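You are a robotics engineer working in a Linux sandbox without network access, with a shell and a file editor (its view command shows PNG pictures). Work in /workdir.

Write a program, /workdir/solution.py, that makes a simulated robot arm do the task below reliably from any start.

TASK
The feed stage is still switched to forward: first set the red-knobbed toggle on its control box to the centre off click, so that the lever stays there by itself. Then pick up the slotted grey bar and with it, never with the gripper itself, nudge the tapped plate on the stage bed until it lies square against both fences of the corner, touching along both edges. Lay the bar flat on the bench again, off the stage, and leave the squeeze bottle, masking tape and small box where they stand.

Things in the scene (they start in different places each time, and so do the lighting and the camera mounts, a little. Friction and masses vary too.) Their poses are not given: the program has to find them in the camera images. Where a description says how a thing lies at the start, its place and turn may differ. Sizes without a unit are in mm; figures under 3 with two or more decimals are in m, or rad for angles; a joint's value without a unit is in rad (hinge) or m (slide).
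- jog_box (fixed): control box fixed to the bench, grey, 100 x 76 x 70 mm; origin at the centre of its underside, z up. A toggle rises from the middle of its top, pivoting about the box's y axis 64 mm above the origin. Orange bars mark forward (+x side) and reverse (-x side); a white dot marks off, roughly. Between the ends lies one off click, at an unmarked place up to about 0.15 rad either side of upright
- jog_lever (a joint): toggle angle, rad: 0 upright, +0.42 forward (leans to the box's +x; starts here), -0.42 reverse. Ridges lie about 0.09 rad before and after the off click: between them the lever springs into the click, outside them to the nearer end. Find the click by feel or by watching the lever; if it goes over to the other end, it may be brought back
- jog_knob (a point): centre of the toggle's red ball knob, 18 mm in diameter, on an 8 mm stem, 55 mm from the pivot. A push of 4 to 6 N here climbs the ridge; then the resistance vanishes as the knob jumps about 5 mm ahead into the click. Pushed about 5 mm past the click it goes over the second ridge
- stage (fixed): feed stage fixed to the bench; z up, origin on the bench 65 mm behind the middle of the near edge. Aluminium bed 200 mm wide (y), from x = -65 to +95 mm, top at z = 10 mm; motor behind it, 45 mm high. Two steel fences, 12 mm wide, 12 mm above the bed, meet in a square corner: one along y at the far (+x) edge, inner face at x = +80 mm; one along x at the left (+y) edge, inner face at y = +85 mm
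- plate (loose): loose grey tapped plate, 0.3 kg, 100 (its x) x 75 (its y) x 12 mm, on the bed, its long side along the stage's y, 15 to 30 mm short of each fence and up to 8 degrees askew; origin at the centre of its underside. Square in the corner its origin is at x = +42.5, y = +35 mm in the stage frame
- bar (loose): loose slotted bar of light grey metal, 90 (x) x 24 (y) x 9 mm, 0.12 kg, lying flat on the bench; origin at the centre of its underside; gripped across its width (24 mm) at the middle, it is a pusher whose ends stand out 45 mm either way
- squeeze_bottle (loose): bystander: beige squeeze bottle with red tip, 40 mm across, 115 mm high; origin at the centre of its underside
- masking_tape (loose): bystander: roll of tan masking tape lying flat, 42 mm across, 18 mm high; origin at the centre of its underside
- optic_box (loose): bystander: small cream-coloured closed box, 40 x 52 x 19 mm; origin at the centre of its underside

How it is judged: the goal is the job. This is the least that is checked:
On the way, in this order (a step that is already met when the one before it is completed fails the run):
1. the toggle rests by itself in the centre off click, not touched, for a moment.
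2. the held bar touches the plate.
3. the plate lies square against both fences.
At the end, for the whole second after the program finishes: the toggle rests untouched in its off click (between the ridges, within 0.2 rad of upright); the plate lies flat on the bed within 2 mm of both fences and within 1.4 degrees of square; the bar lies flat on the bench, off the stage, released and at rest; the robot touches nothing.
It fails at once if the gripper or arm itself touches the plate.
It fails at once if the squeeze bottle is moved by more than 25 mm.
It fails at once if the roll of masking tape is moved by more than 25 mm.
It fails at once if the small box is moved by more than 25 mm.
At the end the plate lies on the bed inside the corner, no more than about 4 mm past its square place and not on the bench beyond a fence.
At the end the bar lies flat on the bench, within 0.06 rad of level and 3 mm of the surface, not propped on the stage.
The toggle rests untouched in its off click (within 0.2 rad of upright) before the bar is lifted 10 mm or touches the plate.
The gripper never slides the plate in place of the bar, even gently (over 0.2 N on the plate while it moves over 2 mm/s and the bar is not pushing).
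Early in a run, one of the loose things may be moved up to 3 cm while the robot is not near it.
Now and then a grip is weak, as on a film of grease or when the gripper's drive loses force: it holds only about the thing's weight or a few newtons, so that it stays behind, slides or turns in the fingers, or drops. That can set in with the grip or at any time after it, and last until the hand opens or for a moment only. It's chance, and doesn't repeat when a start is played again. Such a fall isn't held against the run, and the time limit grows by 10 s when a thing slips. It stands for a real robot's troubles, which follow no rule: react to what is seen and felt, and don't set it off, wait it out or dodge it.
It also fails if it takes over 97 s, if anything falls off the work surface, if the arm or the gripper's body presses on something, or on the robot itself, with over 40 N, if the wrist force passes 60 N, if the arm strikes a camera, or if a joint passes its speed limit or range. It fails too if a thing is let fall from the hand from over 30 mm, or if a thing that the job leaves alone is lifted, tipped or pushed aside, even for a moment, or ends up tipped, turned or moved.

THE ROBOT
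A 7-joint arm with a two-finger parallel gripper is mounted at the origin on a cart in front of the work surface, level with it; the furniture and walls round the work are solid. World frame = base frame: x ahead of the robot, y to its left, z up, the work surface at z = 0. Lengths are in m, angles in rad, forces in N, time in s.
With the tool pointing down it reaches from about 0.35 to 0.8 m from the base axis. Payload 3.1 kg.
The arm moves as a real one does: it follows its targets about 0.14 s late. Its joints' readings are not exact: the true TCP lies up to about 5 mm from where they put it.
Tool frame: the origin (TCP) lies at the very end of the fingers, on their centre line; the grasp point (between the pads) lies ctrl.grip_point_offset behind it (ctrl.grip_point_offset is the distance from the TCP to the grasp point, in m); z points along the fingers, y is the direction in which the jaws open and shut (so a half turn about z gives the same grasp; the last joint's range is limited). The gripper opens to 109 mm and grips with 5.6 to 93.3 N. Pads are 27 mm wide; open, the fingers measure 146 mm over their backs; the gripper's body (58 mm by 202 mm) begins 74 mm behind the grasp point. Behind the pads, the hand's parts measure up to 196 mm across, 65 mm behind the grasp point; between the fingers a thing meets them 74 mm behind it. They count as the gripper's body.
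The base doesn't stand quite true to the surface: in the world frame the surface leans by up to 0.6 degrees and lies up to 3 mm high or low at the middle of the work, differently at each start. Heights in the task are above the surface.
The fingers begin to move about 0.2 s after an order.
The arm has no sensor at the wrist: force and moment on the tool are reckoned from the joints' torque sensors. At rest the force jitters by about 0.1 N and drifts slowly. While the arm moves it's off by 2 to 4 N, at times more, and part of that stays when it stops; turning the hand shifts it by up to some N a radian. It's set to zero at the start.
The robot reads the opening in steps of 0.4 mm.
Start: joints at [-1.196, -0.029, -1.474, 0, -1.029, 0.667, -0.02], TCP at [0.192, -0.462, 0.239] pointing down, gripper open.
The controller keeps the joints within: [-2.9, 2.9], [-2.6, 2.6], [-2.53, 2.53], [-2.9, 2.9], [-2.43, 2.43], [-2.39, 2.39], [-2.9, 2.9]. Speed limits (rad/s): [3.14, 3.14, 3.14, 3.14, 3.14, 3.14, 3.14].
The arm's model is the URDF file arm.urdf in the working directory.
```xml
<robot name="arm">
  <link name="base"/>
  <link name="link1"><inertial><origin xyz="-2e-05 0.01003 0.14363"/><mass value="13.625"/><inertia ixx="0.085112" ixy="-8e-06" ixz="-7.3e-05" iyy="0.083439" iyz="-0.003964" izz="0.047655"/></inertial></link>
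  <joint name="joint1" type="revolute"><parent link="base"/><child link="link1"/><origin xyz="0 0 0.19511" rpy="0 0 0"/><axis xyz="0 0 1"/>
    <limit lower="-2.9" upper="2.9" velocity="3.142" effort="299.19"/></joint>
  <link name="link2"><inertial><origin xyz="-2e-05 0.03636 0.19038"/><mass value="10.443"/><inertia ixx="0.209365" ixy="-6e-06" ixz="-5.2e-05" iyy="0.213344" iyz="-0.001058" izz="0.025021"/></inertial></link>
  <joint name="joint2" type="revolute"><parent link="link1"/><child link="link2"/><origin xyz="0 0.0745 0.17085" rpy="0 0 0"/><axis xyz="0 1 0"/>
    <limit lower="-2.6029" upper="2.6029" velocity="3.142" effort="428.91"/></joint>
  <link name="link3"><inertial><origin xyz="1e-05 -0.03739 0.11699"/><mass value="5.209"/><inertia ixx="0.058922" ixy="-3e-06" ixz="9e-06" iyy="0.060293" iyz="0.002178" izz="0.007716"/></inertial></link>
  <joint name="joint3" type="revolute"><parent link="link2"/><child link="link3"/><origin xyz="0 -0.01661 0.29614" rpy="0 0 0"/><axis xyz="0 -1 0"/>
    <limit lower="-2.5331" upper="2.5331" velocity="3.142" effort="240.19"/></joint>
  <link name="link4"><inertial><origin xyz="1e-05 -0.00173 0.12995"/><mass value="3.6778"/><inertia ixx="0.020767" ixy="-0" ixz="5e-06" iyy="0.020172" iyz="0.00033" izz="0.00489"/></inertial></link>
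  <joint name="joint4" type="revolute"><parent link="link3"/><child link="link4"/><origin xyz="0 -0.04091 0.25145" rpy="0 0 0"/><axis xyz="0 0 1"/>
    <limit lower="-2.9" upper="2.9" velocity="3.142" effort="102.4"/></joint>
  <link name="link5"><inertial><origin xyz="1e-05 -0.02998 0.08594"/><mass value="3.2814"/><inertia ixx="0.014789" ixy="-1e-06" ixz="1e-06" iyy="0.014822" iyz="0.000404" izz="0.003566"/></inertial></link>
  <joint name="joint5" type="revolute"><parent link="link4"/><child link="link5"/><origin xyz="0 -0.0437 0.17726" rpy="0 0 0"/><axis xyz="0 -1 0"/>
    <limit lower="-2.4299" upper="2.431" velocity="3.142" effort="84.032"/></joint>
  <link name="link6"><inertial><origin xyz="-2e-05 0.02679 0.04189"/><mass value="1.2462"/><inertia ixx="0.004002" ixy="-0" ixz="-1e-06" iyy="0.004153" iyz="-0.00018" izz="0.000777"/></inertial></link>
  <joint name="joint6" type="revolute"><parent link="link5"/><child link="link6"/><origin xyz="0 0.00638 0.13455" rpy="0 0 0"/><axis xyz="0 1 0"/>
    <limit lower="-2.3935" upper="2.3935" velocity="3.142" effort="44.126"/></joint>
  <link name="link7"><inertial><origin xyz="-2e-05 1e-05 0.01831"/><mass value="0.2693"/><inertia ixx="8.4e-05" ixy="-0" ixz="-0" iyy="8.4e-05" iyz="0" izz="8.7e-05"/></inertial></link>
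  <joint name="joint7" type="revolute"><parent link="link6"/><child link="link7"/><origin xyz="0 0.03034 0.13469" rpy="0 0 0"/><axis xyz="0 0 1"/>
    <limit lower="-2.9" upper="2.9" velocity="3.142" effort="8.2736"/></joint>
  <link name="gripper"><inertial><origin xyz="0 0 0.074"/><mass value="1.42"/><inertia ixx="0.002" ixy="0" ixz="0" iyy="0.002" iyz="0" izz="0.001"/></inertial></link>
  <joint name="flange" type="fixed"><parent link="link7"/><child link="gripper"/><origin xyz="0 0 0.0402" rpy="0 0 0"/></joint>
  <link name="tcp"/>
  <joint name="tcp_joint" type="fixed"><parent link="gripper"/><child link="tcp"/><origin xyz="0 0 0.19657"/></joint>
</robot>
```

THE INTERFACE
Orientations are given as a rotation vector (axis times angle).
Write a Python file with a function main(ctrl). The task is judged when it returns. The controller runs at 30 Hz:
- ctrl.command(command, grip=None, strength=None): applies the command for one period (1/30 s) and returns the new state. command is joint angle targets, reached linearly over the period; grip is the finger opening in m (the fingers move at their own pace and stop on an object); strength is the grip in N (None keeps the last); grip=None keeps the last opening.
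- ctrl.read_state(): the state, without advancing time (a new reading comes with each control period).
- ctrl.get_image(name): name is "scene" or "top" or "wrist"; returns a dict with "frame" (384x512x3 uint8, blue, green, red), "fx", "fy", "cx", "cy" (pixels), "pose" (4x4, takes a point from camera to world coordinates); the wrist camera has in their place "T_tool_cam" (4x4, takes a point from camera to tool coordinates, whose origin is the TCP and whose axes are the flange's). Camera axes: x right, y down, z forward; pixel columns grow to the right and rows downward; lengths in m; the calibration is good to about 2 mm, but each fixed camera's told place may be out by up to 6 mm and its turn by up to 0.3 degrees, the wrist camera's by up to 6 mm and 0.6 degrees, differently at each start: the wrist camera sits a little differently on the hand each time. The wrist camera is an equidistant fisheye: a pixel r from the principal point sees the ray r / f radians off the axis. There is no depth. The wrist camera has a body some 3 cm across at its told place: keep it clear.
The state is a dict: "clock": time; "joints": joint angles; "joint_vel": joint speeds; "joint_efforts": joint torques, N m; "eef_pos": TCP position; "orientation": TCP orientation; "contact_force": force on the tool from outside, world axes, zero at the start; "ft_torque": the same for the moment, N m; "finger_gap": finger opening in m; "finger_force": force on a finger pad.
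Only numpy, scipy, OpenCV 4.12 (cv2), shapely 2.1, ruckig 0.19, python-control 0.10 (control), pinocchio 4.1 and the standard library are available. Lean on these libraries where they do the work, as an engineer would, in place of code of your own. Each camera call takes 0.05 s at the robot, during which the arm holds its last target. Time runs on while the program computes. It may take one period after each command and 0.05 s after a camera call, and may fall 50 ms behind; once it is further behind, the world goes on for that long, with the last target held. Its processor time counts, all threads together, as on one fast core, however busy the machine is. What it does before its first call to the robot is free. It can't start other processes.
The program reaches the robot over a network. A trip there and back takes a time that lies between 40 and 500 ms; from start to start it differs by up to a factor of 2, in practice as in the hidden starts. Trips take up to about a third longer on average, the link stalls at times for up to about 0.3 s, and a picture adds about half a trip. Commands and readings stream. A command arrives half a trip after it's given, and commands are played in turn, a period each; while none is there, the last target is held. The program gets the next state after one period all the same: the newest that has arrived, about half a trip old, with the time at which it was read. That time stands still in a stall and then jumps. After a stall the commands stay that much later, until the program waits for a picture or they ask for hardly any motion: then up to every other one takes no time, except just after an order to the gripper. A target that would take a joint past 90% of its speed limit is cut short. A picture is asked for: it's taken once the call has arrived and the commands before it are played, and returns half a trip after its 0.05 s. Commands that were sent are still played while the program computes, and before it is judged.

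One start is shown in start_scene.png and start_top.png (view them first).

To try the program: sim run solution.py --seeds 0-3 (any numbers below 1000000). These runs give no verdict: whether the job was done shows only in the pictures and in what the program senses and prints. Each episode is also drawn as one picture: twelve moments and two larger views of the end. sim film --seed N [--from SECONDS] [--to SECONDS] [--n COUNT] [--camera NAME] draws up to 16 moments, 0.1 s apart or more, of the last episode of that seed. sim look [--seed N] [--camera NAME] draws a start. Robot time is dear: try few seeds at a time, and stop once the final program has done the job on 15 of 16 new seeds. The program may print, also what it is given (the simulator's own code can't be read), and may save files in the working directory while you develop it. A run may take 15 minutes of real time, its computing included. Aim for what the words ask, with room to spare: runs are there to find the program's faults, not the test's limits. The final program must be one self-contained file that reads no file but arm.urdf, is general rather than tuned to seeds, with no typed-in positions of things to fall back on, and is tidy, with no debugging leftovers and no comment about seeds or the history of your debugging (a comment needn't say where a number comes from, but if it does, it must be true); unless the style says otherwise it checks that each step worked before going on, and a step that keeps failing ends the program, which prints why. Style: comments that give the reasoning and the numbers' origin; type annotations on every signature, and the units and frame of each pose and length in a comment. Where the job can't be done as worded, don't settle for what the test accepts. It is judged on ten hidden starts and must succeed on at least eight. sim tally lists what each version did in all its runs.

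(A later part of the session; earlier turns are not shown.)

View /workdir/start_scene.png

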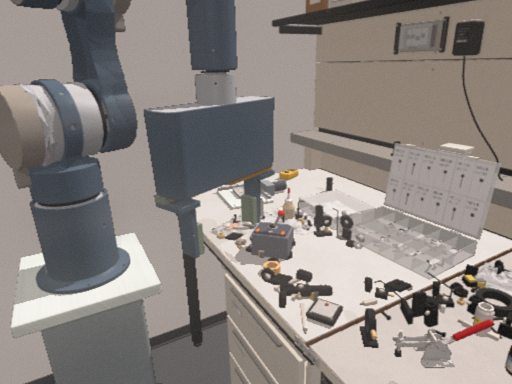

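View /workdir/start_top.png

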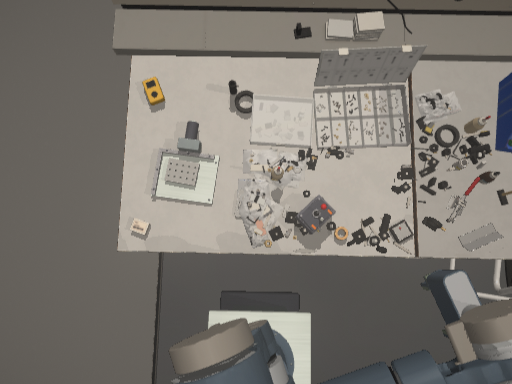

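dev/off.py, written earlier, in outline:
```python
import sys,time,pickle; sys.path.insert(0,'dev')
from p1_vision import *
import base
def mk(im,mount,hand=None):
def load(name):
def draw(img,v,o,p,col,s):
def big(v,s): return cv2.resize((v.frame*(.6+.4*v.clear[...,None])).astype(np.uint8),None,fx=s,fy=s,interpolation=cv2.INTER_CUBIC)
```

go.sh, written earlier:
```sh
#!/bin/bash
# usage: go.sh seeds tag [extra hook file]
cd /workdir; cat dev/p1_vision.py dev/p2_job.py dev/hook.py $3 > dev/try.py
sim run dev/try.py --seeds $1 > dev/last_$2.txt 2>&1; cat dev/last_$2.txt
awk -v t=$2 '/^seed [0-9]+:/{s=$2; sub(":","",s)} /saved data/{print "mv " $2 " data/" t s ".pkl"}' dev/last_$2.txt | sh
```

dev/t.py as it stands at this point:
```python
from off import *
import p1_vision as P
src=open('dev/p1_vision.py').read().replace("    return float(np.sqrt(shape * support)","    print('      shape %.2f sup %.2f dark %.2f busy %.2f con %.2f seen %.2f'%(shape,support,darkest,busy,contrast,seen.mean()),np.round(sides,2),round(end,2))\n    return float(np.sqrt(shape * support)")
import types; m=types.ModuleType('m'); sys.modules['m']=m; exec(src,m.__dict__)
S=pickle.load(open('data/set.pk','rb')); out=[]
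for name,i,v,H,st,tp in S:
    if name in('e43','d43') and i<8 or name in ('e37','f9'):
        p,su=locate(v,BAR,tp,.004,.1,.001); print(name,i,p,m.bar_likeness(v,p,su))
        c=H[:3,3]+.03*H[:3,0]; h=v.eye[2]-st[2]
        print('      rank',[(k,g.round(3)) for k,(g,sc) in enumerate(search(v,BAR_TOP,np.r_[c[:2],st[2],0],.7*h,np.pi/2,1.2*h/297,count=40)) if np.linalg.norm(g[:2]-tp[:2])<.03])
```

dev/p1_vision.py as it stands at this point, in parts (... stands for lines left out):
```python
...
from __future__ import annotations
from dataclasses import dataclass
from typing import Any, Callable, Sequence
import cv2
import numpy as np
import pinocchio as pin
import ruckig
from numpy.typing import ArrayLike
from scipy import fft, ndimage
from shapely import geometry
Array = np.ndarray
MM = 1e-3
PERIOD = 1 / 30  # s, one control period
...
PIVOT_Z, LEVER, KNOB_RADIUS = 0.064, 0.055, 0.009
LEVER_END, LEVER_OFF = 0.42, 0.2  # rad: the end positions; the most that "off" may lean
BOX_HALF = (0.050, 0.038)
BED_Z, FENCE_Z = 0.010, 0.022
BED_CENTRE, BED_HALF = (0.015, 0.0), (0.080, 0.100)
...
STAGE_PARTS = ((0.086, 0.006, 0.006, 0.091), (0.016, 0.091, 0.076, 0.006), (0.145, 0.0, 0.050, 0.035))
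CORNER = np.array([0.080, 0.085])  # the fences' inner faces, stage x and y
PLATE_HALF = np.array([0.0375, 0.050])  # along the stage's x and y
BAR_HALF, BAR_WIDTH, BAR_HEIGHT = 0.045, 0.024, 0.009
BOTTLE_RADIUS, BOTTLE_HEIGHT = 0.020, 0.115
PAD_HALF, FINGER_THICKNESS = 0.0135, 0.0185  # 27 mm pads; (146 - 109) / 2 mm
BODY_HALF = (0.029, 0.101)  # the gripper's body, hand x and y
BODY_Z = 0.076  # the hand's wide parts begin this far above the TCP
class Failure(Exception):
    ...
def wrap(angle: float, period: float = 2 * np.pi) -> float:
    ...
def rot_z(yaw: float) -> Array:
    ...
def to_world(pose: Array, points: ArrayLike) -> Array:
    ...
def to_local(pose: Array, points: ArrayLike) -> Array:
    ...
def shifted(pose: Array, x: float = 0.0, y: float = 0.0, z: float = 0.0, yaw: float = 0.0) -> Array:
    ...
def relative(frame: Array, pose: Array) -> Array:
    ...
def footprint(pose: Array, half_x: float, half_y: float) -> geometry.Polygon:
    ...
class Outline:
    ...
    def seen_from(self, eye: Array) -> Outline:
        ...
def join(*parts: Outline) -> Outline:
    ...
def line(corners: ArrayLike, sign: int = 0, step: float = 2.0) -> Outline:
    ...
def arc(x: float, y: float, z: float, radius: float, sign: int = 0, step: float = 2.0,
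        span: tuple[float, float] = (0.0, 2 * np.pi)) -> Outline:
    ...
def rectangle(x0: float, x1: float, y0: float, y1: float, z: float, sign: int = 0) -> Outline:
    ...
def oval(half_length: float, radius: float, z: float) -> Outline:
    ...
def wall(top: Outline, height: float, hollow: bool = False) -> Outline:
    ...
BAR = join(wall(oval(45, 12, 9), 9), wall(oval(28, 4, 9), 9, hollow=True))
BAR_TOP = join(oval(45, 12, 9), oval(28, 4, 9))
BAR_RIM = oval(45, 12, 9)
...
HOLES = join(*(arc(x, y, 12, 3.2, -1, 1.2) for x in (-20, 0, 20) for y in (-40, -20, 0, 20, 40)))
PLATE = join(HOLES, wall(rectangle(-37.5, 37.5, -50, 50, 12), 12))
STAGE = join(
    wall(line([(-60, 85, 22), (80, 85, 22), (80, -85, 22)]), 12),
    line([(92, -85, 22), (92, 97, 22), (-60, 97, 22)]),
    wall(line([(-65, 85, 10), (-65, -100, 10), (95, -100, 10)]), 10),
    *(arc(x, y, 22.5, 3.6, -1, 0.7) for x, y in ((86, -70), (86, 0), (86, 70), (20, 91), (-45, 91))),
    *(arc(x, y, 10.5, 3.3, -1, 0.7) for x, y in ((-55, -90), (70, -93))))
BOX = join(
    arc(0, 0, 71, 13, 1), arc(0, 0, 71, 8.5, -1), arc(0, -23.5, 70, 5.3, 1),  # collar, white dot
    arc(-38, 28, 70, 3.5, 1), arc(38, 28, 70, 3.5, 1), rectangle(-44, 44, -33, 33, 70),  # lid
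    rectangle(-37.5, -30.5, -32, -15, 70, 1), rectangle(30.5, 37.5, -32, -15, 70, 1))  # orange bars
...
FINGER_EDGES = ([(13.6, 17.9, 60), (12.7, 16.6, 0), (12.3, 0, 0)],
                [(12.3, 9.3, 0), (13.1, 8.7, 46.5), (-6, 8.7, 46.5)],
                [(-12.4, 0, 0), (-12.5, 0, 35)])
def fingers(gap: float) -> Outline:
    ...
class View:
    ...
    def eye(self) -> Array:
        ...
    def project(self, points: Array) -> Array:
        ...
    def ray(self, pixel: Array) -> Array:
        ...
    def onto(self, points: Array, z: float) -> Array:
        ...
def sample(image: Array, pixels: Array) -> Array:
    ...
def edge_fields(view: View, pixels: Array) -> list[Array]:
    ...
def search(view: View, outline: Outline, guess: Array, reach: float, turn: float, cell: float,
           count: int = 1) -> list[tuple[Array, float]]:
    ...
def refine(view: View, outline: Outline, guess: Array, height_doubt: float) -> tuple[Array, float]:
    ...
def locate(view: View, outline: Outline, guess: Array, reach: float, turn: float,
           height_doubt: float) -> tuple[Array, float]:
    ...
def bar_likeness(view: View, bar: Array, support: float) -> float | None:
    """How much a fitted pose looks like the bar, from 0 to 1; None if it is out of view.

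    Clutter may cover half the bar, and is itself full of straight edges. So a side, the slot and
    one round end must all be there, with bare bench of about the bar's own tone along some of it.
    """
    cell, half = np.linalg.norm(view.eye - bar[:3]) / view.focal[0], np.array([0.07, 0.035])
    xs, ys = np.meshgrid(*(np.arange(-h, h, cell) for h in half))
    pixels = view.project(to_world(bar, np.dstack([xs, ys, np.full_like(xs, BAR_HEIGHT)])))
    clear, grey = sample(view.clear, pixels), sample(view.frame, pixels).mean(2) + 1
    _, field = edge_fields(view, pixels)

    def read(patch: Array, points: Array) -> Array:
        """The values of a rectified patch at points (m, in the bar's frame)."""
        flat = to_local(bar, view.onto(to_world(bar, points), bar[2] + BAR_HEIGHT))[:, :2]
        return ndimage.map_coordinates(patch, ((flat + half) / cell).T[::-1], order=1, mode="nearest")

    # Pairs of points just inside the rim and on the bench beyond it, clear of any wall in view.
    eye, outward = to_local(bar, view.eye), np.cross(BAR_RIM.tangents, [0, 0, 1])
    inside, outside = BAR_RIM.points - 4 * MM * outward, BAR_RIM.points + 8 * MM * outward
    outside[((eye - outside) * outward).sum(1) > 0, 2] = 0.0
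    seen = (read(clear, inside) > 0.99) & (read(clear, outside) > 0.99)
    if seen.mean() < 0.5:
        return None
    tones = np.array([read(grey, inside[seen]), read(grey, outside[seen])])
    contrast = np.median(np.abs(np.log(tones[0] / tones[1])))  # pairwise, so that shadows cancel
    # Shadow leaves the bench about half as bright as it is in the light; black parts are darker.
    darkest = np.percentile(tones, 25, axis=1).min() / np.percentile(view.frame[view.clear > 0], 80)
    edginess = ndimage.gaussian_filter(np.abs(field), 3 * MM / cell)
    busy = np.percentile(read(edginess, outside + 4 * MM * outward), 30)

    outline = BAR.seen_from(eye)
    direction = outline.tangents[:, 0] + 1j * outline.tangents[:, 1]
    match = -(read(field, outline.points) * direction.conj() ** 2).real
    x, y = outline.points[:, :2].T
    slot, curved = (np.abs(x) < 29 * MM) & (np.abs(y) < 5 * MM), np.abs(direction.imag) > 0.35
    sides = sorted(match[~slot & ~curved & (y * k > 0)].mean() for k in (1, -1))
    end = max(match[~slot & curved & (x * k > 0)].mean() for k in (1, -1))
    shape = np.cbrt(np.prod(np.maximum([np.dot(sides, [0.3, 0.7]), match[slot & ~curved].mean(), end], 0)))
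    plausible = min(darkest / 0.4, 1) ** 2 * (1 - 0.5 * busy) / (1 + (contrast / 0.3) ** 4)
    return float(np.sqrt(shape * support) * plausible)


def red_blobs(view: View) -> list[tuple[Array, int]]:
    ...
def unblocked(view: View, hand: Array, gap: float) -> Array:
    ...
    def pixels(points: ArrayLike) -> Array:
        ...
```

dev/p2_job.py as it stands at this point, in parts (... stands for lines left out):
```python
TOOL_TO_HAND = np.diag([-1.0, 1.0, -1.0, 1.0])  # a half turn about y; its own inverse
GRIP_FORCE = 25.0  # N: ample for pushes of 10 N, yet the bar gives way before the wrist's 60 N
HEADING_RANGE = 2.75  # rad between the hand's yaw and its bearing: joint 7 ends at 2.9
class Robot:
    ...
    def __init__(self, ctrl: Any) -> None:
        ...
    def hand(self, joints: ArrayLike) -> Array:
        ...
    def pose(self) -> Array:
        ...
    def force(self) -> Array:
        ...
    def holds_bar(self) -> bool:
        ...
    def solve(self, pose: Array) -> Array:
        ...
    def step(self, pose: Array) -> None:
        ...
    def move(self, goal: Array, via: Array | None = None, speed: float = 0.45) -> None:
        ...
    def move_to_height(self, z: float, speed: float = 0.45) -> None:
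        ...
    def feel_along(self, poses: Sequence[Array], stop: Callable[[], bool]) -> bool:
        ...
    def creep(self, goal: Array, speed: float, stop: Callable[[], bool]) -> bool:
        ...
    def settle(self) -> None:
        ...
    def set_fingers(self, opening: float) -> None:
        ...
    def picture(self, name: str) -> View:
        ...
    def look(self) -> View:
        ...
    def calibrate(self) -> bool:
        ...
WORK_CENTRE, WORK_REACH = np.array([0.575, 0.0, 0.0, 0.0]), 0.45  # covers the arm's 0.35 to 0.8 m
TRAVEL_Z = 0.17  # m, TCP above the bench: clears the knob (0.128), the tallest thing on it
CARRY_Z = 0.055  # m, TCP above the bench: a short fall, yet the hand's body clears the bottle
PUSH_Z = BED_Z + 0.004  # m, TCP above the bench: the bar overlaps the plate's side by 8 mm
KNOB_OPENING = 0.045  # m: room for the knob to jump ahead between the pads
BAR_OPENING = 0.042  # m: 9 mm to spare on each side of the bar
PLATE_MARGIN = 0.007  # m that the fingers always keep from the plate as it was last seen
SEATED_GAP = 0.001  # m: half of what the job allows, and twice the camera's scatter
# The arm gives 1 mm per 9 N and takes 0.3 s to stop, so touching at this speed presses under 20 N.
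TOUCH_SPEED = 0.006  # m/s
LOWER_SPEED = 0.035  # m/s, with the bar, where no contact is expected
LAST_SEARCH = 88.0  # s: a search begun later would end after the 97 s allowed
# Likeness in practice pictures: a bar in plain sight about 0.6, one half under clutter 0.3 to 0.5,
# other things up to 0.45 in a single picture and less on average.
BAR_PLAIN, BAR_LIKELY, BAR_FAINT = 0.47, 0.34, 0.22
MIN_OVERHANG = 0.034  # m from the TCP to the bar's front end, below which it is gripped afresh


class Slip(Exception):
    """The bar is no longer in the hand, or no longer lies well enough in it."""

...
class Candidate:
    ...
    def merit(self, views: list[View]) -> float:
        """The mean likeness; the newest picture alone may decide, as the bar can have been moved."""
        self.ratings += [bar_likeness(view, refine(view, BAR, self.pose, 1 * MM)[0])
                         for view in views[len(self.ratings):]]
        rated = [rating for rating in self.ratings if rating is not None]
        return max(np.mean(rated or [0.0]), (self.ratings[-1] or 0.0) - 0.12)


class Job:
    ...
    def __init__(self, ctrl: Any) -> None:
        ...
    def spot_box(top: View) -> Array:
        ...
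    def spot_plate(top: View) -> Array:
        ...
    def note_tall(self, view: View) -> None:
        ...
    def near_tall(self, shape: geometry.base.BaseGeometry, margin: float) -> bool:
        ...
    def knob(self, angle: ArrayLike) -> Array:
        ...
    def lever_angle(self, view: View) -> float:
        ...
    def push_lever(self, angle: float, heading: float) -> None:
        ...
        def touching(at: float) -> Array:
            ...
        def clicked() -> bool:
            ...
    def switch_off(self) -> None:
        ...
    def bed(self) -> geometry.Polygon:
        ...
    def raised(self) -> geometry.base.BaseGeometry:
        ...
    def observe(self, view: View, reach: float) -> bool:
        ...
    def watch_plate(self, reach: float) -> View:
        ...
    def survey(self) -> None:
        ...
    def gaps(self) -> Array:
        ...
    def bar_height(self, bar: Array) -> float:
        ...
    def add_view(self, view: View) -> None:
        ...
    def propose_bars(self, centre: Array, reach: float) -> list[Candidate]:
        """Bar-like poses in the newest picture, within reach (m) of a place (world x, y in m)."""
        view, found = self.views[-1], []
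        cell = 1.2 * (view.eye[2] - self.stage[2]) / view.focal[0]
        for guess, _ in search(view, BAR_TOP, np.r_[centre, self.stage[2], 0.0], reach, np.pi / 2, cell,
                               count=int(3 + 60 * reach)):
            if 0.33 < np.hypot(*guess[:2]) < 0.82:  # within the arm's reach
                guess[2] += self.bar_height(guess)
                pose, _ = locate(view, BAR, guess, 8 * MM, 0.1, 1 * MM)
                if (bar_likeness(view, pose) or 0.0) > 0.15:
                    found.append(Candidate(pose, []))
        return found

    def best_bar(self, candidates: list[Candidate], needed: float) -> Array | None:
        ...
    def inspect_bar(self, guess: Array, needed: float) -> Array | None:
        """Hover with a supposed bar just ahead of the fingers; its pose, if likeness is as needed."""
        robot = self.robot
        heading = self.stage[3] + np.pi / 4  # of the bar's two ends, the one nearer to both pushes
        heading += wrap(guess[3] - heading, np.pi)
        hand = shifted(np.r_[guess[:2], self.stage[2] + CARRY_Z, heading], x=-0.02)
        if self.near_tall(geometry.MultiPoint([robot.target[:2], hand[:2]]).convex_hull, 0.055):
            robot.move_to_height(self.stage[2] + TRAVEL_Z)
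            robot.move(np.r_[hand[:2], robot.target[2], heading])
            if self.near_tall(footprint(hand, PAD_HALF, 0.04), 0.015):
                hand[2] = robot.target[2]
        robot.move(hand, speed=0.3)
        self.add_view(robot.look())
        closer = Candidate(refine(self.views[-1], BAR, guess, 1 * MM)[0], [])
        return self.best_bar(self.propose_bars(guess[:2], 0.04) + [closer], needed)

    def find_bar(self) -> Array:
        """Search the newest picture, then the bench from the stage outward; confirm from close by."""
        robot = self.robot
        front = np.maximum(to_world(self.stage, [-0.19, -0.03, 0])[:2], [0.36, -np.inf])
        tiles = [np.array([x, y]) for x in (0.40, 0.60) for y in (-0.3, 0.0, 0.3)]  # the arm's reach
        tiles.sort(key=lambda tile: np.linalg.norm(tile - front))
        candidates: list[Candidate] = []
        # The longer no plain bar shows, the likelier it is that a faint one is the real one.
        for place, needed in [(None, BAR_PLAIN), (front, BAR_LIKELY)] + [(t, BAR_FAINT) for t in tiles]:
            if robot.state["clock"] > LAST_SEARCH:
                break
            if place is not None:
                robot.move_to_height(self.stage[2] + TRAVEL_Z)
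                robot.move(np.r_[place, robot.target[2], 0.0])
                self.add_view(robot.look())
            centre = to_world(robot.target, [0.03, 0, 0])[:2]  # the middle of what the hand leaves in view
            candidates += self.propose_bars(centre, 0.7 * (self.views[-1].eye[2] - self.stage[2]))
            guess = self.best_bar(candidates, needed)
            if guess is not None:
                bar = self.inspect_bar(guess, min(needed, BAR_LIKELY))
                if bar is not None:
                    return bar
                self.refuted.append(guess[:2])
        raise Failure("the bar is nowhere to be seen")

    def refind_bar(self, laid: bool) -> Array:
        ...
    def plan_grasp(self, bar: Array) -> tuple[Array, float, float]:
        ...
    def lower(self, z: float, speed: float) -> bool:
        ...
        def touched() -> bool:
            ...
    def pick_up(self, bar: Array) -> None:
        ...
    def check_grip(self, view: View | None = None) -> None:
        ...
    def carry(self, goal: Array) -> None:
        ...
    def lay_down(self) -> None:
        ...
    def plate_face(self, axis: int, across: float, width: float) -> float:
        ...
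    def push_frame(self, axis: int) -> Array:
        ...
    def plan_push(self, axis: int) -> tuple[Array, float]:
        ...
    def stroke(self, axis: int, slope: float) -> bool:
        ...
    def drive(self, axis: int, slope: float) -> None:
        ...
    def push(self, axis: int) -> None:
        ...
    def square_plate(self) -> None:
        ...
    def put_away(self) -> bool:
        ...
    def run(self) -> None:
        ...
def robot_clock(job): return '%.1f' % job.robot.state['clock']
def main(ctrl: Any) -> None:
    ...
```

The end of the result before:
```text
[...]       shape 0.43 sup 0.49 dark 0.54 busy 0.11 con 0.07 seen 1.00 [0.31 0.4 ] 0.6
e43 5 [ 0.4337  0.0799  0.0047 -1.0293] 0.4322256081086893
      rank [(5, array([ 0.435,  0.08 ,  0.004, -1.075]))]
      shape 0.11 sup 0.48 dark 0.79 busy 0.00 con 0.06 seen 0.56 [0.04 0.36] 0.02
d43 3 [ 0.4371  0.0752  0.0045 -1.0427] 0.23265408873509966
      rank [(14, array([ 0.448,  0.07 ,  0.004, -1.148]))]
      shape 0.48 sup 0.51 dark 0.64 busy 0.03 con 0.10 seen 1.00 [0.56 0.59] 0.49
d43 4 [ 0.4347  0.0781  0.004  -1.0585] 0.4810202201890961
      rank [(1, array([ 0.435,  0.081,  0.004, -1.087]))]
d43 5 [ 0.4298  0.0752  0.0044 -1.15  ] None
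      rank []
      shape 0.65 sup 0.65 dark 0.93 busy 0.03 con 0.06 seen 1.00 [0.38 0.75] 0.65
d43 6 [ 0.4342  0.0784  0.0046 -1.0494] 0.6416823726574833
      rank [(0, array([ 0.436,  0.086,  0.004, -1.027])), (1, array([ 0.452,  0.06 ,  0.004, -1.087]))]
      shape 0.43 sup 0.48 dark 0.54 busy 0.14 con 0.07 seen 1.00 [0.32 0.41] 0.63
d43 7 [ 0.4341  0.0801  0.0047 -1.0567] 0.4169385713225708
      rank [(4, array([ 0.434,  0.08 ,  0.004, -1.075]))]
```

```bash
cd /workdir; python - <<'E'
def rep(a,b):
    global s
    assert s.count(a)==1,a
    s=s.replace(a,b)
s=open('dev/p1_vision.py').read()
rep("if seen.mean() < 0.5:","if seen.mean() < 0.72:")
open('dev/p1_vision.py','w').write(s)
s=open('dev/p2_job.py').read()
rep("bar_likeness(view, refine(view, BAR, self.pose, 1 * MM)[0])","bar_likeness(view, *refine(view, BAR, self.pose, 1 * MM))")
rep("""            if 0.33 < np.hypot(*guess[:2]) < 0.82:  # within the arm's reach
                guess[2] += self.bar_height(guess)
                pose, _ = locate(view, BAR, guess, 8 * MM, 0.1, 1 * MM)
                if (bar_likeness(view, pose) or 0.0) > 0.15:
""","""            height = self.bar_height(guess)
            # It lies within the arm's reach, and on the stage only if it has fallen there.
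            if 0.33 < np.hypot(*guess[:2]) < 0.82 and (height == 0 or self.rest is not None):
                pose, support = locate(view, BAR, shifted(guess, z=height), 8 * MM, 0.1, 1 * MM)
                if (bar_likeness(view, pose, support) or 0.0) > BAR_FAINT:
""")
rep("""        front = np.maximum(to_world(self.stage, [-0.19, -0.03, 0])[:2], [0.36, -np.inf])
        tiles = [np.array([x, y]) for x in (0.40, 0.60) for y in (-0.3, 0.0, 0.3)]  # the arm's reach
        tiles.sort(key=lambda tile: np.linalg.norm(tile - front))
        candidates: list[Candidate] = []
        # The longer no plain bar shows, the likelier it is that a faint one is the real one.
        for place, needed in [(None, BAR_PLAIN), (front, BAR_LIKELY)] + [(t, BAR_FAINT) for t in tiles]:
""","""        front = shifted(self.stage, -0.19, -0.03, TRAVEL_Z)
        front[0] = max(front[0], 0.36)  # no nearer to the base than the arm reaches
        # Tiles over the arm's reach, with the hand turned, so that its shadow falls differently.
        tiles = [np.array([x, y, front[2], np.pi / 2]) for x in (0.45, 0.65) for y in (-0.35, -0.1, 0.15)]
        tiles.sort(key=lambda tile: np.linalg.norm(tile[:2] - front[:2]))
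        candidates: list[Candidate] = []
        for place in [None, front] + tiles:
""")
rep("""                robot.move_to_height(self.stage[2] + TRAVEL_Z)
                robot.move(np.r_[place, robot.target[2], 0.0])
""","""                robot.move_to_height(place[2])
                robot.move(place)
""")
rep("""            guess = self.best_bar(candidates, needed)
            if guess is not None:
                bar = self.inspect_bar(guess, min(needed, BAR_LIKELY))
""","""            guess = self.best_bar(candidates, BAR_PLAIN if place is None else BAR_LIKELY)
            if guess is not None:  # a doubtful one has had to wait for a second picture
                bar = self.inspect_bar(guess, BAR_LIKELY)
""")
rep("""a bar in plain sight about 0.6, one half under clutter 0.3 to 0.5,
# other things up to 0.45 in a single picture and less on average.
BAR_PLAIN, BAR_LIKELY, BAR_FAINT = 0.47, 0.34, 0.22""","""0.45 to 0.8 for a bar in plain sight, 0.3 to 0.65 for one half under
# clutter; for other things under 0.5 in a single picture and under 0.33 in the mean of several.
BAR_PLAIN, BAR_LIKELY, BAR_FAINT = 0.45, 0.33, 0.22""")
open('dev/p2_job.py','w').write(s)
E
inj(){ sed "s/__PLANS__/$2/" dev/drop.py > dev/drop_i.py; dev/go.sh $1 h dev/drop_i.py | grep -v -e obs -e "  gaps" -e drawn -e saved; }
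inj 2 "[3.9]"; inj 43 "[12.6]"; inj 10 "[14.0,15.5]";  inj 14 "[2.7,21.0]"
```

```text
seed 2: ran (81.76 s, 2.84 s of it while the program computed)
  peaks (forces smoothed over 0.04 s; joint_speed as a share of its limit): {'wrist_N': 34.45, 'joint_speed': 0.54}
  printed:
    toggle off at +0.07 rad
       best 11.7 None 0.45
       best 13.9 [ 0.4054  0.232   0.0031 -0.8526] 0.72
       best 15.9 [ 0.4067  0.2323  0.0047 -0.8437] 0.67
       touch 19.6 0.4353886933484057
       held 22.2 [-1.7262 -0.2929 -0.7116  8.0331] 0.78 0.61
       held 24.1 [-1.5314  0.0312 -0.5944  4.5148] 0.78 0.78
       INJECT drop 24.2 [0.5418 0.2907 0.057 ]
       stroke 0 [27.8306 24.2448] overhang 47.3
    the bar is not in the hand: it will be gripped afresh
       best 29.4 [ 0.5328  0.284   0.0085 -0.3887] 0.64
       touch 32.7 0.4438776051196719
       held 35.2 [-1.3701  0.2798 -1.0207 10.7441] 0.61 0.66
    the bar was leaning on the bed and is held aslant: it will be gripped afresh
       best 41.6 [ 0.4072  0.2334  0.0047 -0.8437] 0.63
       touch 45.0 -0.37641606035237596
       held 47.6 [-1.9704 -0.3048 -0.7506  8.6226] 0.83 0.63
       held 49.5 [-1.7714  0.0269 -0.6232  2.3935] 0.81 0.81
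       stroke 0 [ 4.8679 18.1015] overhang 43.3
       stroke 0 [ 0.2876 17.6314] overhang 43.2
       held 58.8 [-1.8045 -0.061  -0.5887  5.0006] 0.89 0.89
       stroke 1 [0.8138 0.3653] overhang 43.4
       held 67.4 [-1.7716 -0.0217 -0.6294  3.1332] 0.79 0.82
       stroke 0 [0.4293 0.0937] overhang 43.2
       best 80.2 [ 0.4064  0.2321  0.0019 -0.8214] 0.61
    done: the plate is 0.8 and 0.1 mm from the fences, the bar on the bench
1 run
seed 43: ran (69.89 s, 2.55 s of it while the program computed)
  peaks (forces smoothed over 0.04 s; joint_speed as a share of its limit): {'wrist_N': 11.51, 'joint_speed': 0.55}
  printed:
    toggle off at -0.03 rad
       best 11.0 None 0.45
       best 13.4 [ 0.4349  0.0781  0.0036 -1.0445] 0.62
       best 16.3 [ 0.4339  0.08    0.0051 -1.0613] 0.52
       touch 19.8 -0.47887453641012445
       held 22.2 [ 0.6     0.2465 -0.8927  6.7011] 0.74 0.73
       held 24.5 [ 2.4165  0.3506 -0.8841  6.2361] 0.65 0.68
       stroke 0 [ 0.1248 25.398 ] overhang 46.0
       stroke 0 [ 0.0597 25.3764] overhang 46.0
       INJECT drop 32.8 [0.6281 0.1146 0.0583]
    the bar is not in the hand: it will be gripped afresh
       best 34.4 [ 0.6185  0.0939  0.0065 -1.0514] 0.61
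       touch 37.6 1.5378057325362293
       held 39.9 [ -2.0867   0.6336  -0.8089 -28.9699] 0.60 0.56
    the bar was leaning on the bed and is held aslant: it will be gripped afresh
       best 46.9 [ 0.4356  0.0791  0.0037 -1.0816] 0.42
       touch 50.1 0.9438250383964255
       held 52.5 [ 0.4031  0.2458 -0.9564  9.6027] 0.71 0.70
       held 54.5 [ 0.3984  0.489  -1.1465  6.5417] 0.77 0.78
       stroke 1 [1.5564 0.8497] overhang 45.9
       stroke 1 [1.0766 0.2351] overhang 45.8
       best 68.4 [ 0.4342  0.0791  0.0041 -1.0541] 0.41
    done: the plate is 1.0 and 0.1 mm from the fences, the bar on the bench
1 run
seed 10: ran (12.62 s, 0.33 s of it while the program computed)
  peaks (forces smoothed over 0.04 s; joint_speed as a share of its limit): {'wrist_N': 6.64, 'joint_speed': 0.37}
  printed:
    toggle off at +0.09 rad
    stopped: the wrist camera does not show the stage and the plate
1 run
seed 14: ran (86.83 s, 4.78 s of it while the program computed)
  peaks (forces smoothed over 0.04 s; joint_speed as a share of its limit): {'wrist_N': 10.14, 'joint_speed': 0.7}
  printed:
    toggle off at +0.08 rad
       best 10.7 [ 0.5127  0.2567  0.0012 -0.2641] 0.72
       best 13.1 [ 0.5139  0.2576  0.0036 -0.2635] 0.68
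       touch 16.5 -0.1696106051152595
       held 18.9 [-0.002   0.5237 -0.8802 -8.1266] 0.49 0.50
       INJECT drop 19.7 [0.4855 0.232  0.0571]
    the bar is not in the hand: it will be gripped afresh
       best 21.6 None 0.45
       best 21.6 None 0.45
       best 24.6 [0.4408 0.1096 0.0086 0.0038] 0.57
       best 26.7 [0.4423 0.1117 0.0088 0.0044] 0.57
       touch 30.2 -0.086198461516233
       held 32.6 [-1.5189 -0.4633 -0.896   5.0273] 0.56 0.57
    the bar was leaning on the bed and is held aslant: it will be gripped afresh
       best 39.2 [ 0.5144  0.2577  0.0029 -0.2628] 0.58
       touch 42.6 -0.1474755760463391
       held 45.1 [-1.8385 -0.4106 -0.8498  1.3979] 0.68 0.56
       held 47.2 [-1.8851  0.1095 -0.9573 -7.8977] 0.61 0.60
       stroke 0 [ 0.1265 23.5625] overhang 43.6
       stroke 0 [ 0.0696 23.3984] overhang 43.5
       held 56.2 [-1.8512  0.2744 -0.7887 -2.027 ] 0.83 0.83
       stroke 1 [-0.0433  0.3365] overhang 43.7
       stroke 1 [0.0178 0.1092] overhang 43.5
       INJECT drop 64.1 [0.5636 0.0666 0.0705]
    the bar is not in the hand: it fell on its way back
       best 67.2 None 0.45
       best 67.2 None 0.45
       best 70.3 [0.5061 0.1281 0.0125 1.0636] 0.55
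       best 72.8 [0.507  0.1302 0.0123 1.068 ] 0.56
       touch 76.1 0.33249327860261463
       held 78.3 [ 0.3949  0.1181 -0.7663  6.7327] 0.70 0.69
       best 85.3 [ 0.516   0.2571  0.0033 -0.2609] 0.60
    done: the plate is 0.2 and -0.0 mm from the fences, the bar on the bench
1 run
```

```bash
cd /workdir; cat > dev/t.py <<'E'
from off import *
top,V,w,log=load('h10'); pl,sc=search(top,HOLES,np.array([.575,0,.01,0]),.45,np.pi/4,.002)[0]; print(pl,sc)
v=V[3]; g=shifted(pl,-.02,-.0125,-.01); st,su=locate(v,STAGE,g,.04,.25,.006); print(g,st,su)
st,su=locate(v,STAGE,st,.004,0,.002); p,s2=locate(v,PLATE,np.r_[pl[:2],st[2]+.01,pl[3]],.05,.17,5e-5); print(st,su,p,s2,refine(v,HOLES,p,5e-5))
im=big(v,3); draw(im,v,STAGE,st,(0,0,255),3); draw(im,v,PLATE,p,(255,0,0),3); cv2.imwrite('pics/m.png',np.hstack([im[:700,400:1200],big(v,3)[:700,400:1200]]))
for name,st0 in (('h43',[0.5867,0.2066,0.0031,0.1283]),('h2',None),('d61',None)):
    top,V,w,log=load(name); pl=search(top,HOLES,np.array([.575,0,.01,0]),.45,np.pi/4,.002)[0][0]; st,_=locate(V[3],STAGE,shifted(pl,-.02,-.0125,-.01),.04,.25,.006)
    for v,i in zip(V,w):
        if abs(i['st']['finger_gap']-.024)>.003: continue
        s,su=locate(v,STAGE,st,.004,0,.002); p,s2=locate(v,PLATE,shifted(s,.03,.02,.01),.035,.17,5e-5); p,s3=refine(v,HOLES,p,5e-5)
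        if min(su,s2)>.35: print(name,round(i['st']['clock'],1),'z %.0f'%(i['st']['eef_pos'][2]*1e3),(relative(s,p)*1e3-[42.5,35,0,0])[[0,1,3]].round(1),'%.2f %.2f %.2f'%(su,s2,s3),relative(p,np.r_[i['st']['eef_pos'],0])[:2]*1e3)
E
python dev/t.py
```

View /workdir/pics/m.png

```text
[ 0.611   0.234   0.01   -0.0785] 0.7268038988113403
[ 0.5901  0.2231  0.     -0.0785] [ 0.5901  0.2222  0.0029 -0.1525] 0.8895545197190414
[ 0.5901  0.2222  0.0029 -0.1524] 0.8918622633944472 [ 0.6153  0.2248  0.0129 -0.0672] 0.26882487625092416 (array([ 0.6151,  0.2237,  0.0129, -0.0639]), 0.2972176020296112)
h43 22.2 z 59 [-20.3 -27.  -67.7] 0.89 0.90 0.99 [-182.7614 -125.4887]
h43 24.5 z 58 [-21.6 -26.5 -66.9] 0.85 0.65 0.55 [-90.9006 -14.0328]
h43 28.6 z 18 [ -0.1 -25.4  -1.1] 0.74 0.66 0.57 [-83.4787  -7.9909]
h43 29.0 z 18 [ -0.  -25.3  -1.4] 0.72 0.67 0.57 [-83.4796  -8.0588]
h43 31.2 z 73 [ -0.  -25.5  -1. ] 0.82 0.58 0.49 [-90.1557  -7.2297]
h43 39.9 z 57 [ -0.2 -25.7  -1.5] 0.73 0.85 0.81 [ -25.4254 -125.4466]
h43 52.5 z 57 [  1.2 -26.    2. ] 0.89 0.96 0.99 [-211.2234 -114.6324]
h43 54.5 z 58 [ -0.3 -25.5   3.4] 0.72 0.57 0.57 [  -8.9619 -102.9803]
h43 58.4 z 17 [-0.9 -0.4 13.1] 0.70 0.67 0.61 [ -7.4316 -95.8529]
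h43 59.3 z 17 [-0.9 -0.1  3.6] 0.75 0.65 0.60 [ -6.8254 -95.7712]
h43 61.5 z 73 [-0.8  0.1  4.1] 0.73 0.63 0.56 [  -7.2431 -101.6863]
h2 22.2 z 57 [ -20.7  -19.  -126.8] 0.94 0.97 0.99 [-204.8281 -120.0572]
h2 24.1 z 57 [ -21.5  -19.4 -125.1] 0.78 0.85 0.99 [-91.7373 -24.3465]
h2 35.2 z 58 [ -21.5  -19.3 -125.3] 0.82 0.86 0.99 [-98.336  -33.4522]
h2 47.6 z 57 [ -20.8  -19.  -126.6] 0.94 0.97 0.99 [-204.724  -118.9159]
h2 49.5 z 58 [ -21.5  -19.5 -125. ] 0.79 0.85 0.99 [-91.9321 -22.7106]
h2 53.0 z 17 [ -4.3 -17.6  12.3] 0.80 0.85 0.99 [-80.8424 -12.7067]
h2 54.5 z 16 [ -0.3 -17.6  -0.5] 0.67 0.87 0.99 [-80.7273 -14.2783]
h2 56.7 z 73 [ -0.6 -17.6   0.6] 0.72 0.85 0.99 [-87.0385 -13.1981]
h2 58.8 z 58 [ -0.7 -17.7   1.9] 0.75 0.85 0.98 [  -8.5841 -103.6319]
h2 63.1 z 15 [-0.7 -0.3  2.3] 0.60 0.87 0.96 [ -7.2714 -93.3934]
h2 65.3 z 71 [-0.8 -0.1  3.4] 0.66 0.90 0.99 [ -7.5451 -99.0403]
h2 67.4 z 57 [-0.5 -0.   1.7] 0.69 0.91 0.99 [-89.6123  -7.5396]
h2 70.9 z 16 [-0.4 -0.   0.9] 0.63 0.92 0.99 [-80.7172  -8.2129]
h2 73.1 z 73 [-0.7 -0.   2.5] 0.68 0.92 0.98 [-86.9223  -7.1196]
d61 19.1 z 52 [-23.3 -15.  124.7] 0.74 0.96 0.99 [-177.615  -62.628]
d61 21.2 z 52 [-23.8 -15.2 123.5] 0.70 0.71 0.84 [-92.6113  21.5481]
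d61 24.9 z 14 [ -3.7 -17.2 -12.6] 0.75 0.73 0.86 [-83.9239  11.4464]
d61 26.4 z 13 [ -0.2 -17.3  -1. ] 0.65 0.80 0.87 [-83.8077  12.259 ]
d61 28.5 z 69 [ -0.2 -17.3  -0.5] 0.64 0.77 0.84 [-89.8861  13.134 ]
d61 30.7 z 55 [ -0.9 -16.8   1.8] 0.66 0.73 0.83 [  -8.3431 -105.1642]
d61 34.9 z 12 [-1.   0.1  2.3] 0.61 0.75 0.81 [ -7.0541 -96.5503]
d61 37.1 z 67 [-1.   0.4  5.1] 0.61 0.73 0.84 [  -7.6324 -102.401 ]
d61 39.4 z 53 [-0.5  0.1  0.1] 0.62 0.84 0.90 [-91.7111  -6.844 ]
d61 42.8 z 13 [-0.3  0.   0. ] 0.56 0.82 0.90 [-83.8091  -8.0265]
d61 45.0 z 69 [-0.5  0.2  0.3] 0.62 0.78 0.88 [-89.9036  -7.1962]
```

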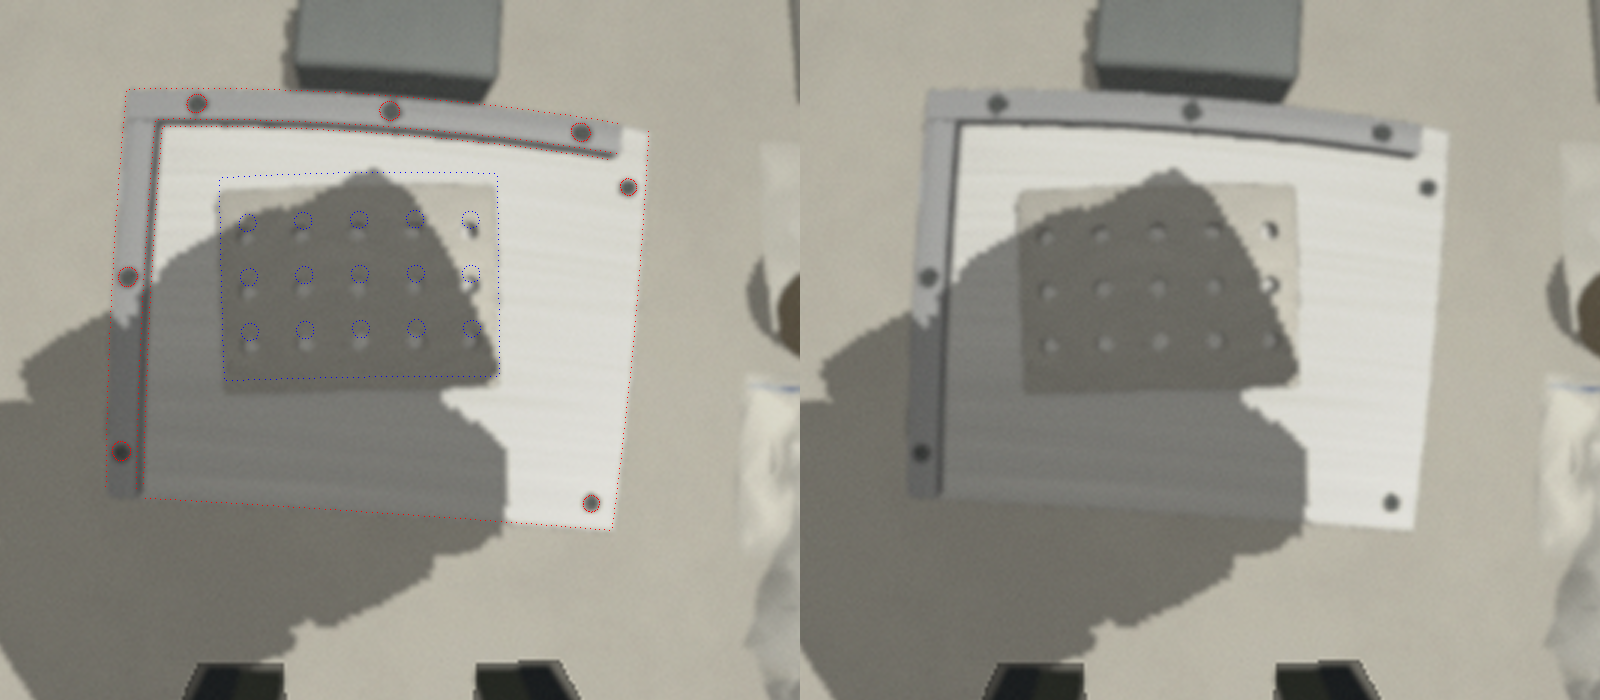

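```bash
cd /workdir; cat > dev/tp.py <<'E'
from off import *
import glob,os
H=[(x, y) for x in (-20, 0, 20) for y in (-40, -20, 0, 20, 40)]
rect=wall(rectangle(-37.5, 37.5, -50, 50, 12), 12)
uns=join(*(arc(x,y,12,3.2,0,1.5) for x,y in H)); feet=join(*(wall(arc(x,y,12,3.2,0,1.5),12,True) for x,y in H))
SCR=join(*(arc(x, y, 22.5, 3.6, -1, 0.7) for x, y in ((86, -70), (86, 0), (86, 70), (20, 91), (-45, 91))),*(arc(x, y, 10.5, 3.3, -1, 0.7) for x, y in ((-55, -90), (70, -93))))
PV={'dark':HOLES,'uns':uns,'feet':feet,'uns+rect':join(uns,rect),'feet+rect':join(feet,rect)}
R=[];SU=[]
for f in sorted(glob.glob('data/[b-h][0-9]*.pkl')):
    name=os.path.basename(f)[:-4]; top,V,w,log=load(name); pl=search(top,HOLES,np.array([.575,0,.01,0]),.45,np.pi/4,.002)[0][0]; st,_=locate(V[3],STAGE,shifted(pl,-.02,-.0125,-.01),.04,.25,.006)
    for k,(v,i) in enumerate(zip(V,w)):
        if k!=3 and (abs(i['st']['finger_gap']-.024)>.003 or np.linalg.norm(i['st']['eef_pos'][:2]-st[:2])>.125): continue
        s,su=locate(v,STAGE,st,.004,0,.002); g=shifted(s,.03,.02,.01); p,s2=locate(v,PV['uns+rect'],g,.035,.17,5e-5)
        cell=np.linalg.norm(v.eye-g[:3])/297; alias=max(search(v,PV['uns+rect'],shifted(p,*d),.004,.03,cell)[0][1] for d in ((.02,0),(-.02,0),(0,.02),(0,-.02)))
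        SU.append((su,s2,search(v,PV['uns+rect'],p,.004,.03,cell)[0][1],alias))
        if s2<.5: print(name,k,su,s2)
        r=relative(s,p)*1e3
        if abs(r[0]-42.5)<1.5:
            s_scr,_=refine(v,SCR,s,.002); hd=abs(wrap(np.arctan2(*v.pose[1::-1,1])-st[3]+np.pi))>.8
            R.append([[np.r_[(relative(ss,refine(v,o,np.r_[p[:2],ss[2]+.01,p[3]],5e-5)[0])*1e3-[42.5,35,0,0])[[0,1,3]],hd] for o in PV.values()] for ss in (s,s_scr)])
R=np.array(R); np.set_printoptions(precision=2); SU=np.array(SU); print(len(R),'min stage/plate support',SU.min(0)[:2],'min alias margin',np.sort(SU[:,2]-SU[:,3])[:5])
for a,sn in enumerate(('stage','screws')):
    for b,pn in enumerate(PV):
        X=R[:,a,b]; h=X[:,3]>0; y=np.abs(X[:,1])<.8
        print(sn,'%-10s'%pn,'x h0 %.2f±%.2f  h90 %.2f±%.2f  y %.2f±%.2f yaw %.1f±%.1f  worst gap %.2f'%(X[~h,0].mean(),X[~h,0].std(),X[h,0].mean(),X[h,0].std(),X[y,1].mean(),X[y,1].std(),X[:,2].mean(),X[:,2].std(),np.percentile(-X[:,0]+.05*np.abs(X[:,2]),97)))
t=pickle.load(open('data/p0.pkl','rb'))['top']; A=[]
for s in range(78):
    f=cv2.imread(f'looks/top_{s}.png'); v=View(f.astype(np.float32),np.array([t['fx'],t['fy']]),np.array([t['cx'],t['cy']]),t['pose'],False,np.ones(f.shape[:2],np.float32))
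    c=search(v,HOLES,np.array([.575,0,.01,0]),.45,np.pi/4,.002,count=25); far=max([sc for g,sc in c if np.linalg.norm(g[:2]-c[0][0][:2])>.1]+[0])
    b=sorted([search(v,BOX,np.r_[v.onto(v.eye+v.ray(p),.119)[:2],0,0],.03,np.pi,.002)[0][1] for p,a in red_blobs(v) if 8<a<80]+[0,0])
    A.append((c[0][1],far,b[-1],b[-2]))
print(np.min(A,0),np.max(A,0))
E
python dev/tp.py
```

```text
100 min stage/plate support [0.48 0.5 ] min alias margin [0.   0.02 0.05 0.05 0.06]
stage dark       x h0 -0.16±0.21  h90 -0.34±0.32  y -0.03±0.20 yaw 1.1±2.3  worst gap 1.08
stage uns        x h0 -0.12±0.23  h90 -0.28±0.33  y -0.01±0.25 yaw 1.9±2.8  worst gap 1.09
stage feet       x h0 -0.12±0.22  h90 -0.29±0.32  y -0.03±0.22 yaw 1.6±2.7  worst gap 1.06
stage uns+rect   x h0 -0.40±0.25  h90 -0.55±0.33  y -0.18±0.24 yaw 0.0±2.7  worst gap 1.26
stage feet+rect  x h0 -0.38±0.24  h90 -0.53±0.32  y -0.19±0.22 yaw 0.1±2.6  worst gap 1.22
screws dark       x h0 -0.04±0.11  h90 -0.10±0.20  y 0.05±0.19 yaw 0.2±2.2  worst gap 0.60
screws uns        x h0 0.00±0.15  h90 -0.05±0.20  y 0.02±0.29 yaw 1.0±2.7  worst gap 0.59
screws feet       x h0 0.00±0.13  h90 -0.06±0.20  y 0.02±0.25 yaw 0.7±2.4  worst gap 0.58
screws uns+rect   x h0 -0.28±0.17  h90 -0.31±0.27  y -0.06±0.25 yaw -1.2±2.8  worst gap 0.87
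screws feet+rect  x h0 -0.26±0.16  h90 -0.29±0.26  y -0.06±0.23 yaw -1.0±2.6  worst gap 0.83
[0.69 0.3  0.   0.  ] [0.82 0.4  0.68 0.21]
```

```bash
cd /workdir; cat > dev/t.py <<'E'
from off import *
import glob,os
t=pickle.load(open('data/p0.pkl','rb'))['top']; out=[]
for s in range(78):
    f=cv2.imread(f'looks/top_{s}.png'); v=View(f.astype(np.float32),np.array([t['fx'],t['fy']]),np.array([t['cx'],t['cy']]),t['pose'],False,np.ones(f.shape[:2],np.float32))
    b=sorted([(search(v,BOX,np.r_[v.onto(v.eye+v.ray(p),.119)[:2],0,0],.03,np.pi,.002)[0][1],a) for p,a in red_blobs(v) if 8<a<80]+[(0,0)])
    if b[-1][0]<.48 or b[-1][1]<18: print(s,b[-1],[(p.round(),a) for p,a in red_blobs(v)]); out.append(cv2.resize(f[120:260,240:420],None,fx=3,fy=3,interpolation=cv2.INTER_NEAREST))
cv2.imwrite('pics/m.png',np.hstack(out[:4]))
H=[(x, y) for x in (-20, 0, 20) for y in (-40, -20, 0, 20, 40)]
rect=wall(rectangle(-37.5, 37.5, -50, 50, 12), 12); feet=join(*(wall(arc(x,y,12,3.2,0,2),12,True) for x,y in H)); uns=join(*(arc(x,y,12,3.2,0,2) for x,y in H)); M=[]
for f in sorted(glob.glob('data/[b-h][0-9]*.pkl')):
    name=os.path.basename(f)[:-4]; top,V,w,log=load(name); pl=search(top,HOLES,np.array([.575,0,.01,0]),.45,np.pi/4,.002)[0][0]; st,_=locate(V[3],STAGE,shifted(pl,-.02,-.0125,-.01),.04,.25,.006)
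    for k,(v,i) in enumerate(zip(V,w)):
        if k!=3 and (abs(i['st']['finger_gap']-.024)>.003 or np.linalg.norm(i['st']['eef_pos'][:2]-st[:2])>.125): continue
        s,su=locate(v,STAGE,st,.004,0,.002); g=shifted(s,.03,.02,.01); m=[]
        for o in (join(uns,rect),join(feet,rect)):
            p,s2=locate(v,o,g,.035,.17,5e-5); cell=np.linalg.norm(v.eye-g[:3])/297
            m.append(search(v,o,p,.004,.03,cell)[0][1]-max(search(v,o,shifted(p,*d),.004,.03,cell)[0][1] for d in ((.02,0),(-.02,0),(0,.02),(0,-.02))))
        M.append(m)
        if min(m)<.07: print(name,k,np.round(m,2),relative(s,p)*1e3,relative(s,np.r_[i['st']['eef_pos'],0])*1e3)
print(np.percentile(M,[1,5,50],axis=0))
E
python dev/t.py
```

View /workdir/pics/m.png

```text
71 (0, 0) [(array([477., 176.]), 85), (array([492., 108.]), 4), (array([322., 190.]), 4), (array([277., 149.]), 1), (array([404., 219.]), 1)]
b3 3 [0.02 0.02] [  13.3238   11.2905   10.0121 -100.6931] [-87.9456   8.8465 164.0425 -17.7359]
b3 6 [0.05 0.06] [  13.2877   11.0511   10.0295 -100.4116] [-80.0093   2.2628  54.8535 -20.1048]
b3 9 [-0.    0.02] [42.0018 11.9584 10.0167 -0.9325] [-45.8897   1.7569  70.0834 -19.6486]
c1 7 [0.08 0.07] [ 17.4559  10.9433  10.0237 -24.4366] [ -74.1803    7.5711   54.9025 -168.1412]
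c1 10 [0.06 0.06] [42.126  11.1383 10.0221  3.7757] [ -45.4023    8.7623   69.5751 -167.9326]
c5 10 [0.06 0.07] [42.1182 11.7052 10.0102 -5.4997] [-47.2212  -1.2731  69.3306  96.0627]
f7 3 [0.07 0.09] [17.0261 17.8928 10.0073 91.727 ] [-79.2622   0.6801 164.424  120.3178]
f7 9 [0.06 0.08] [41.9773 16.4743 10.0197 -9.0443] [-46.9061  25.471   69.7649 119.5036]
[[0.0331 0.0408]
 [0.0772 0.0847]
 [0.1776 0.178 ]]
```

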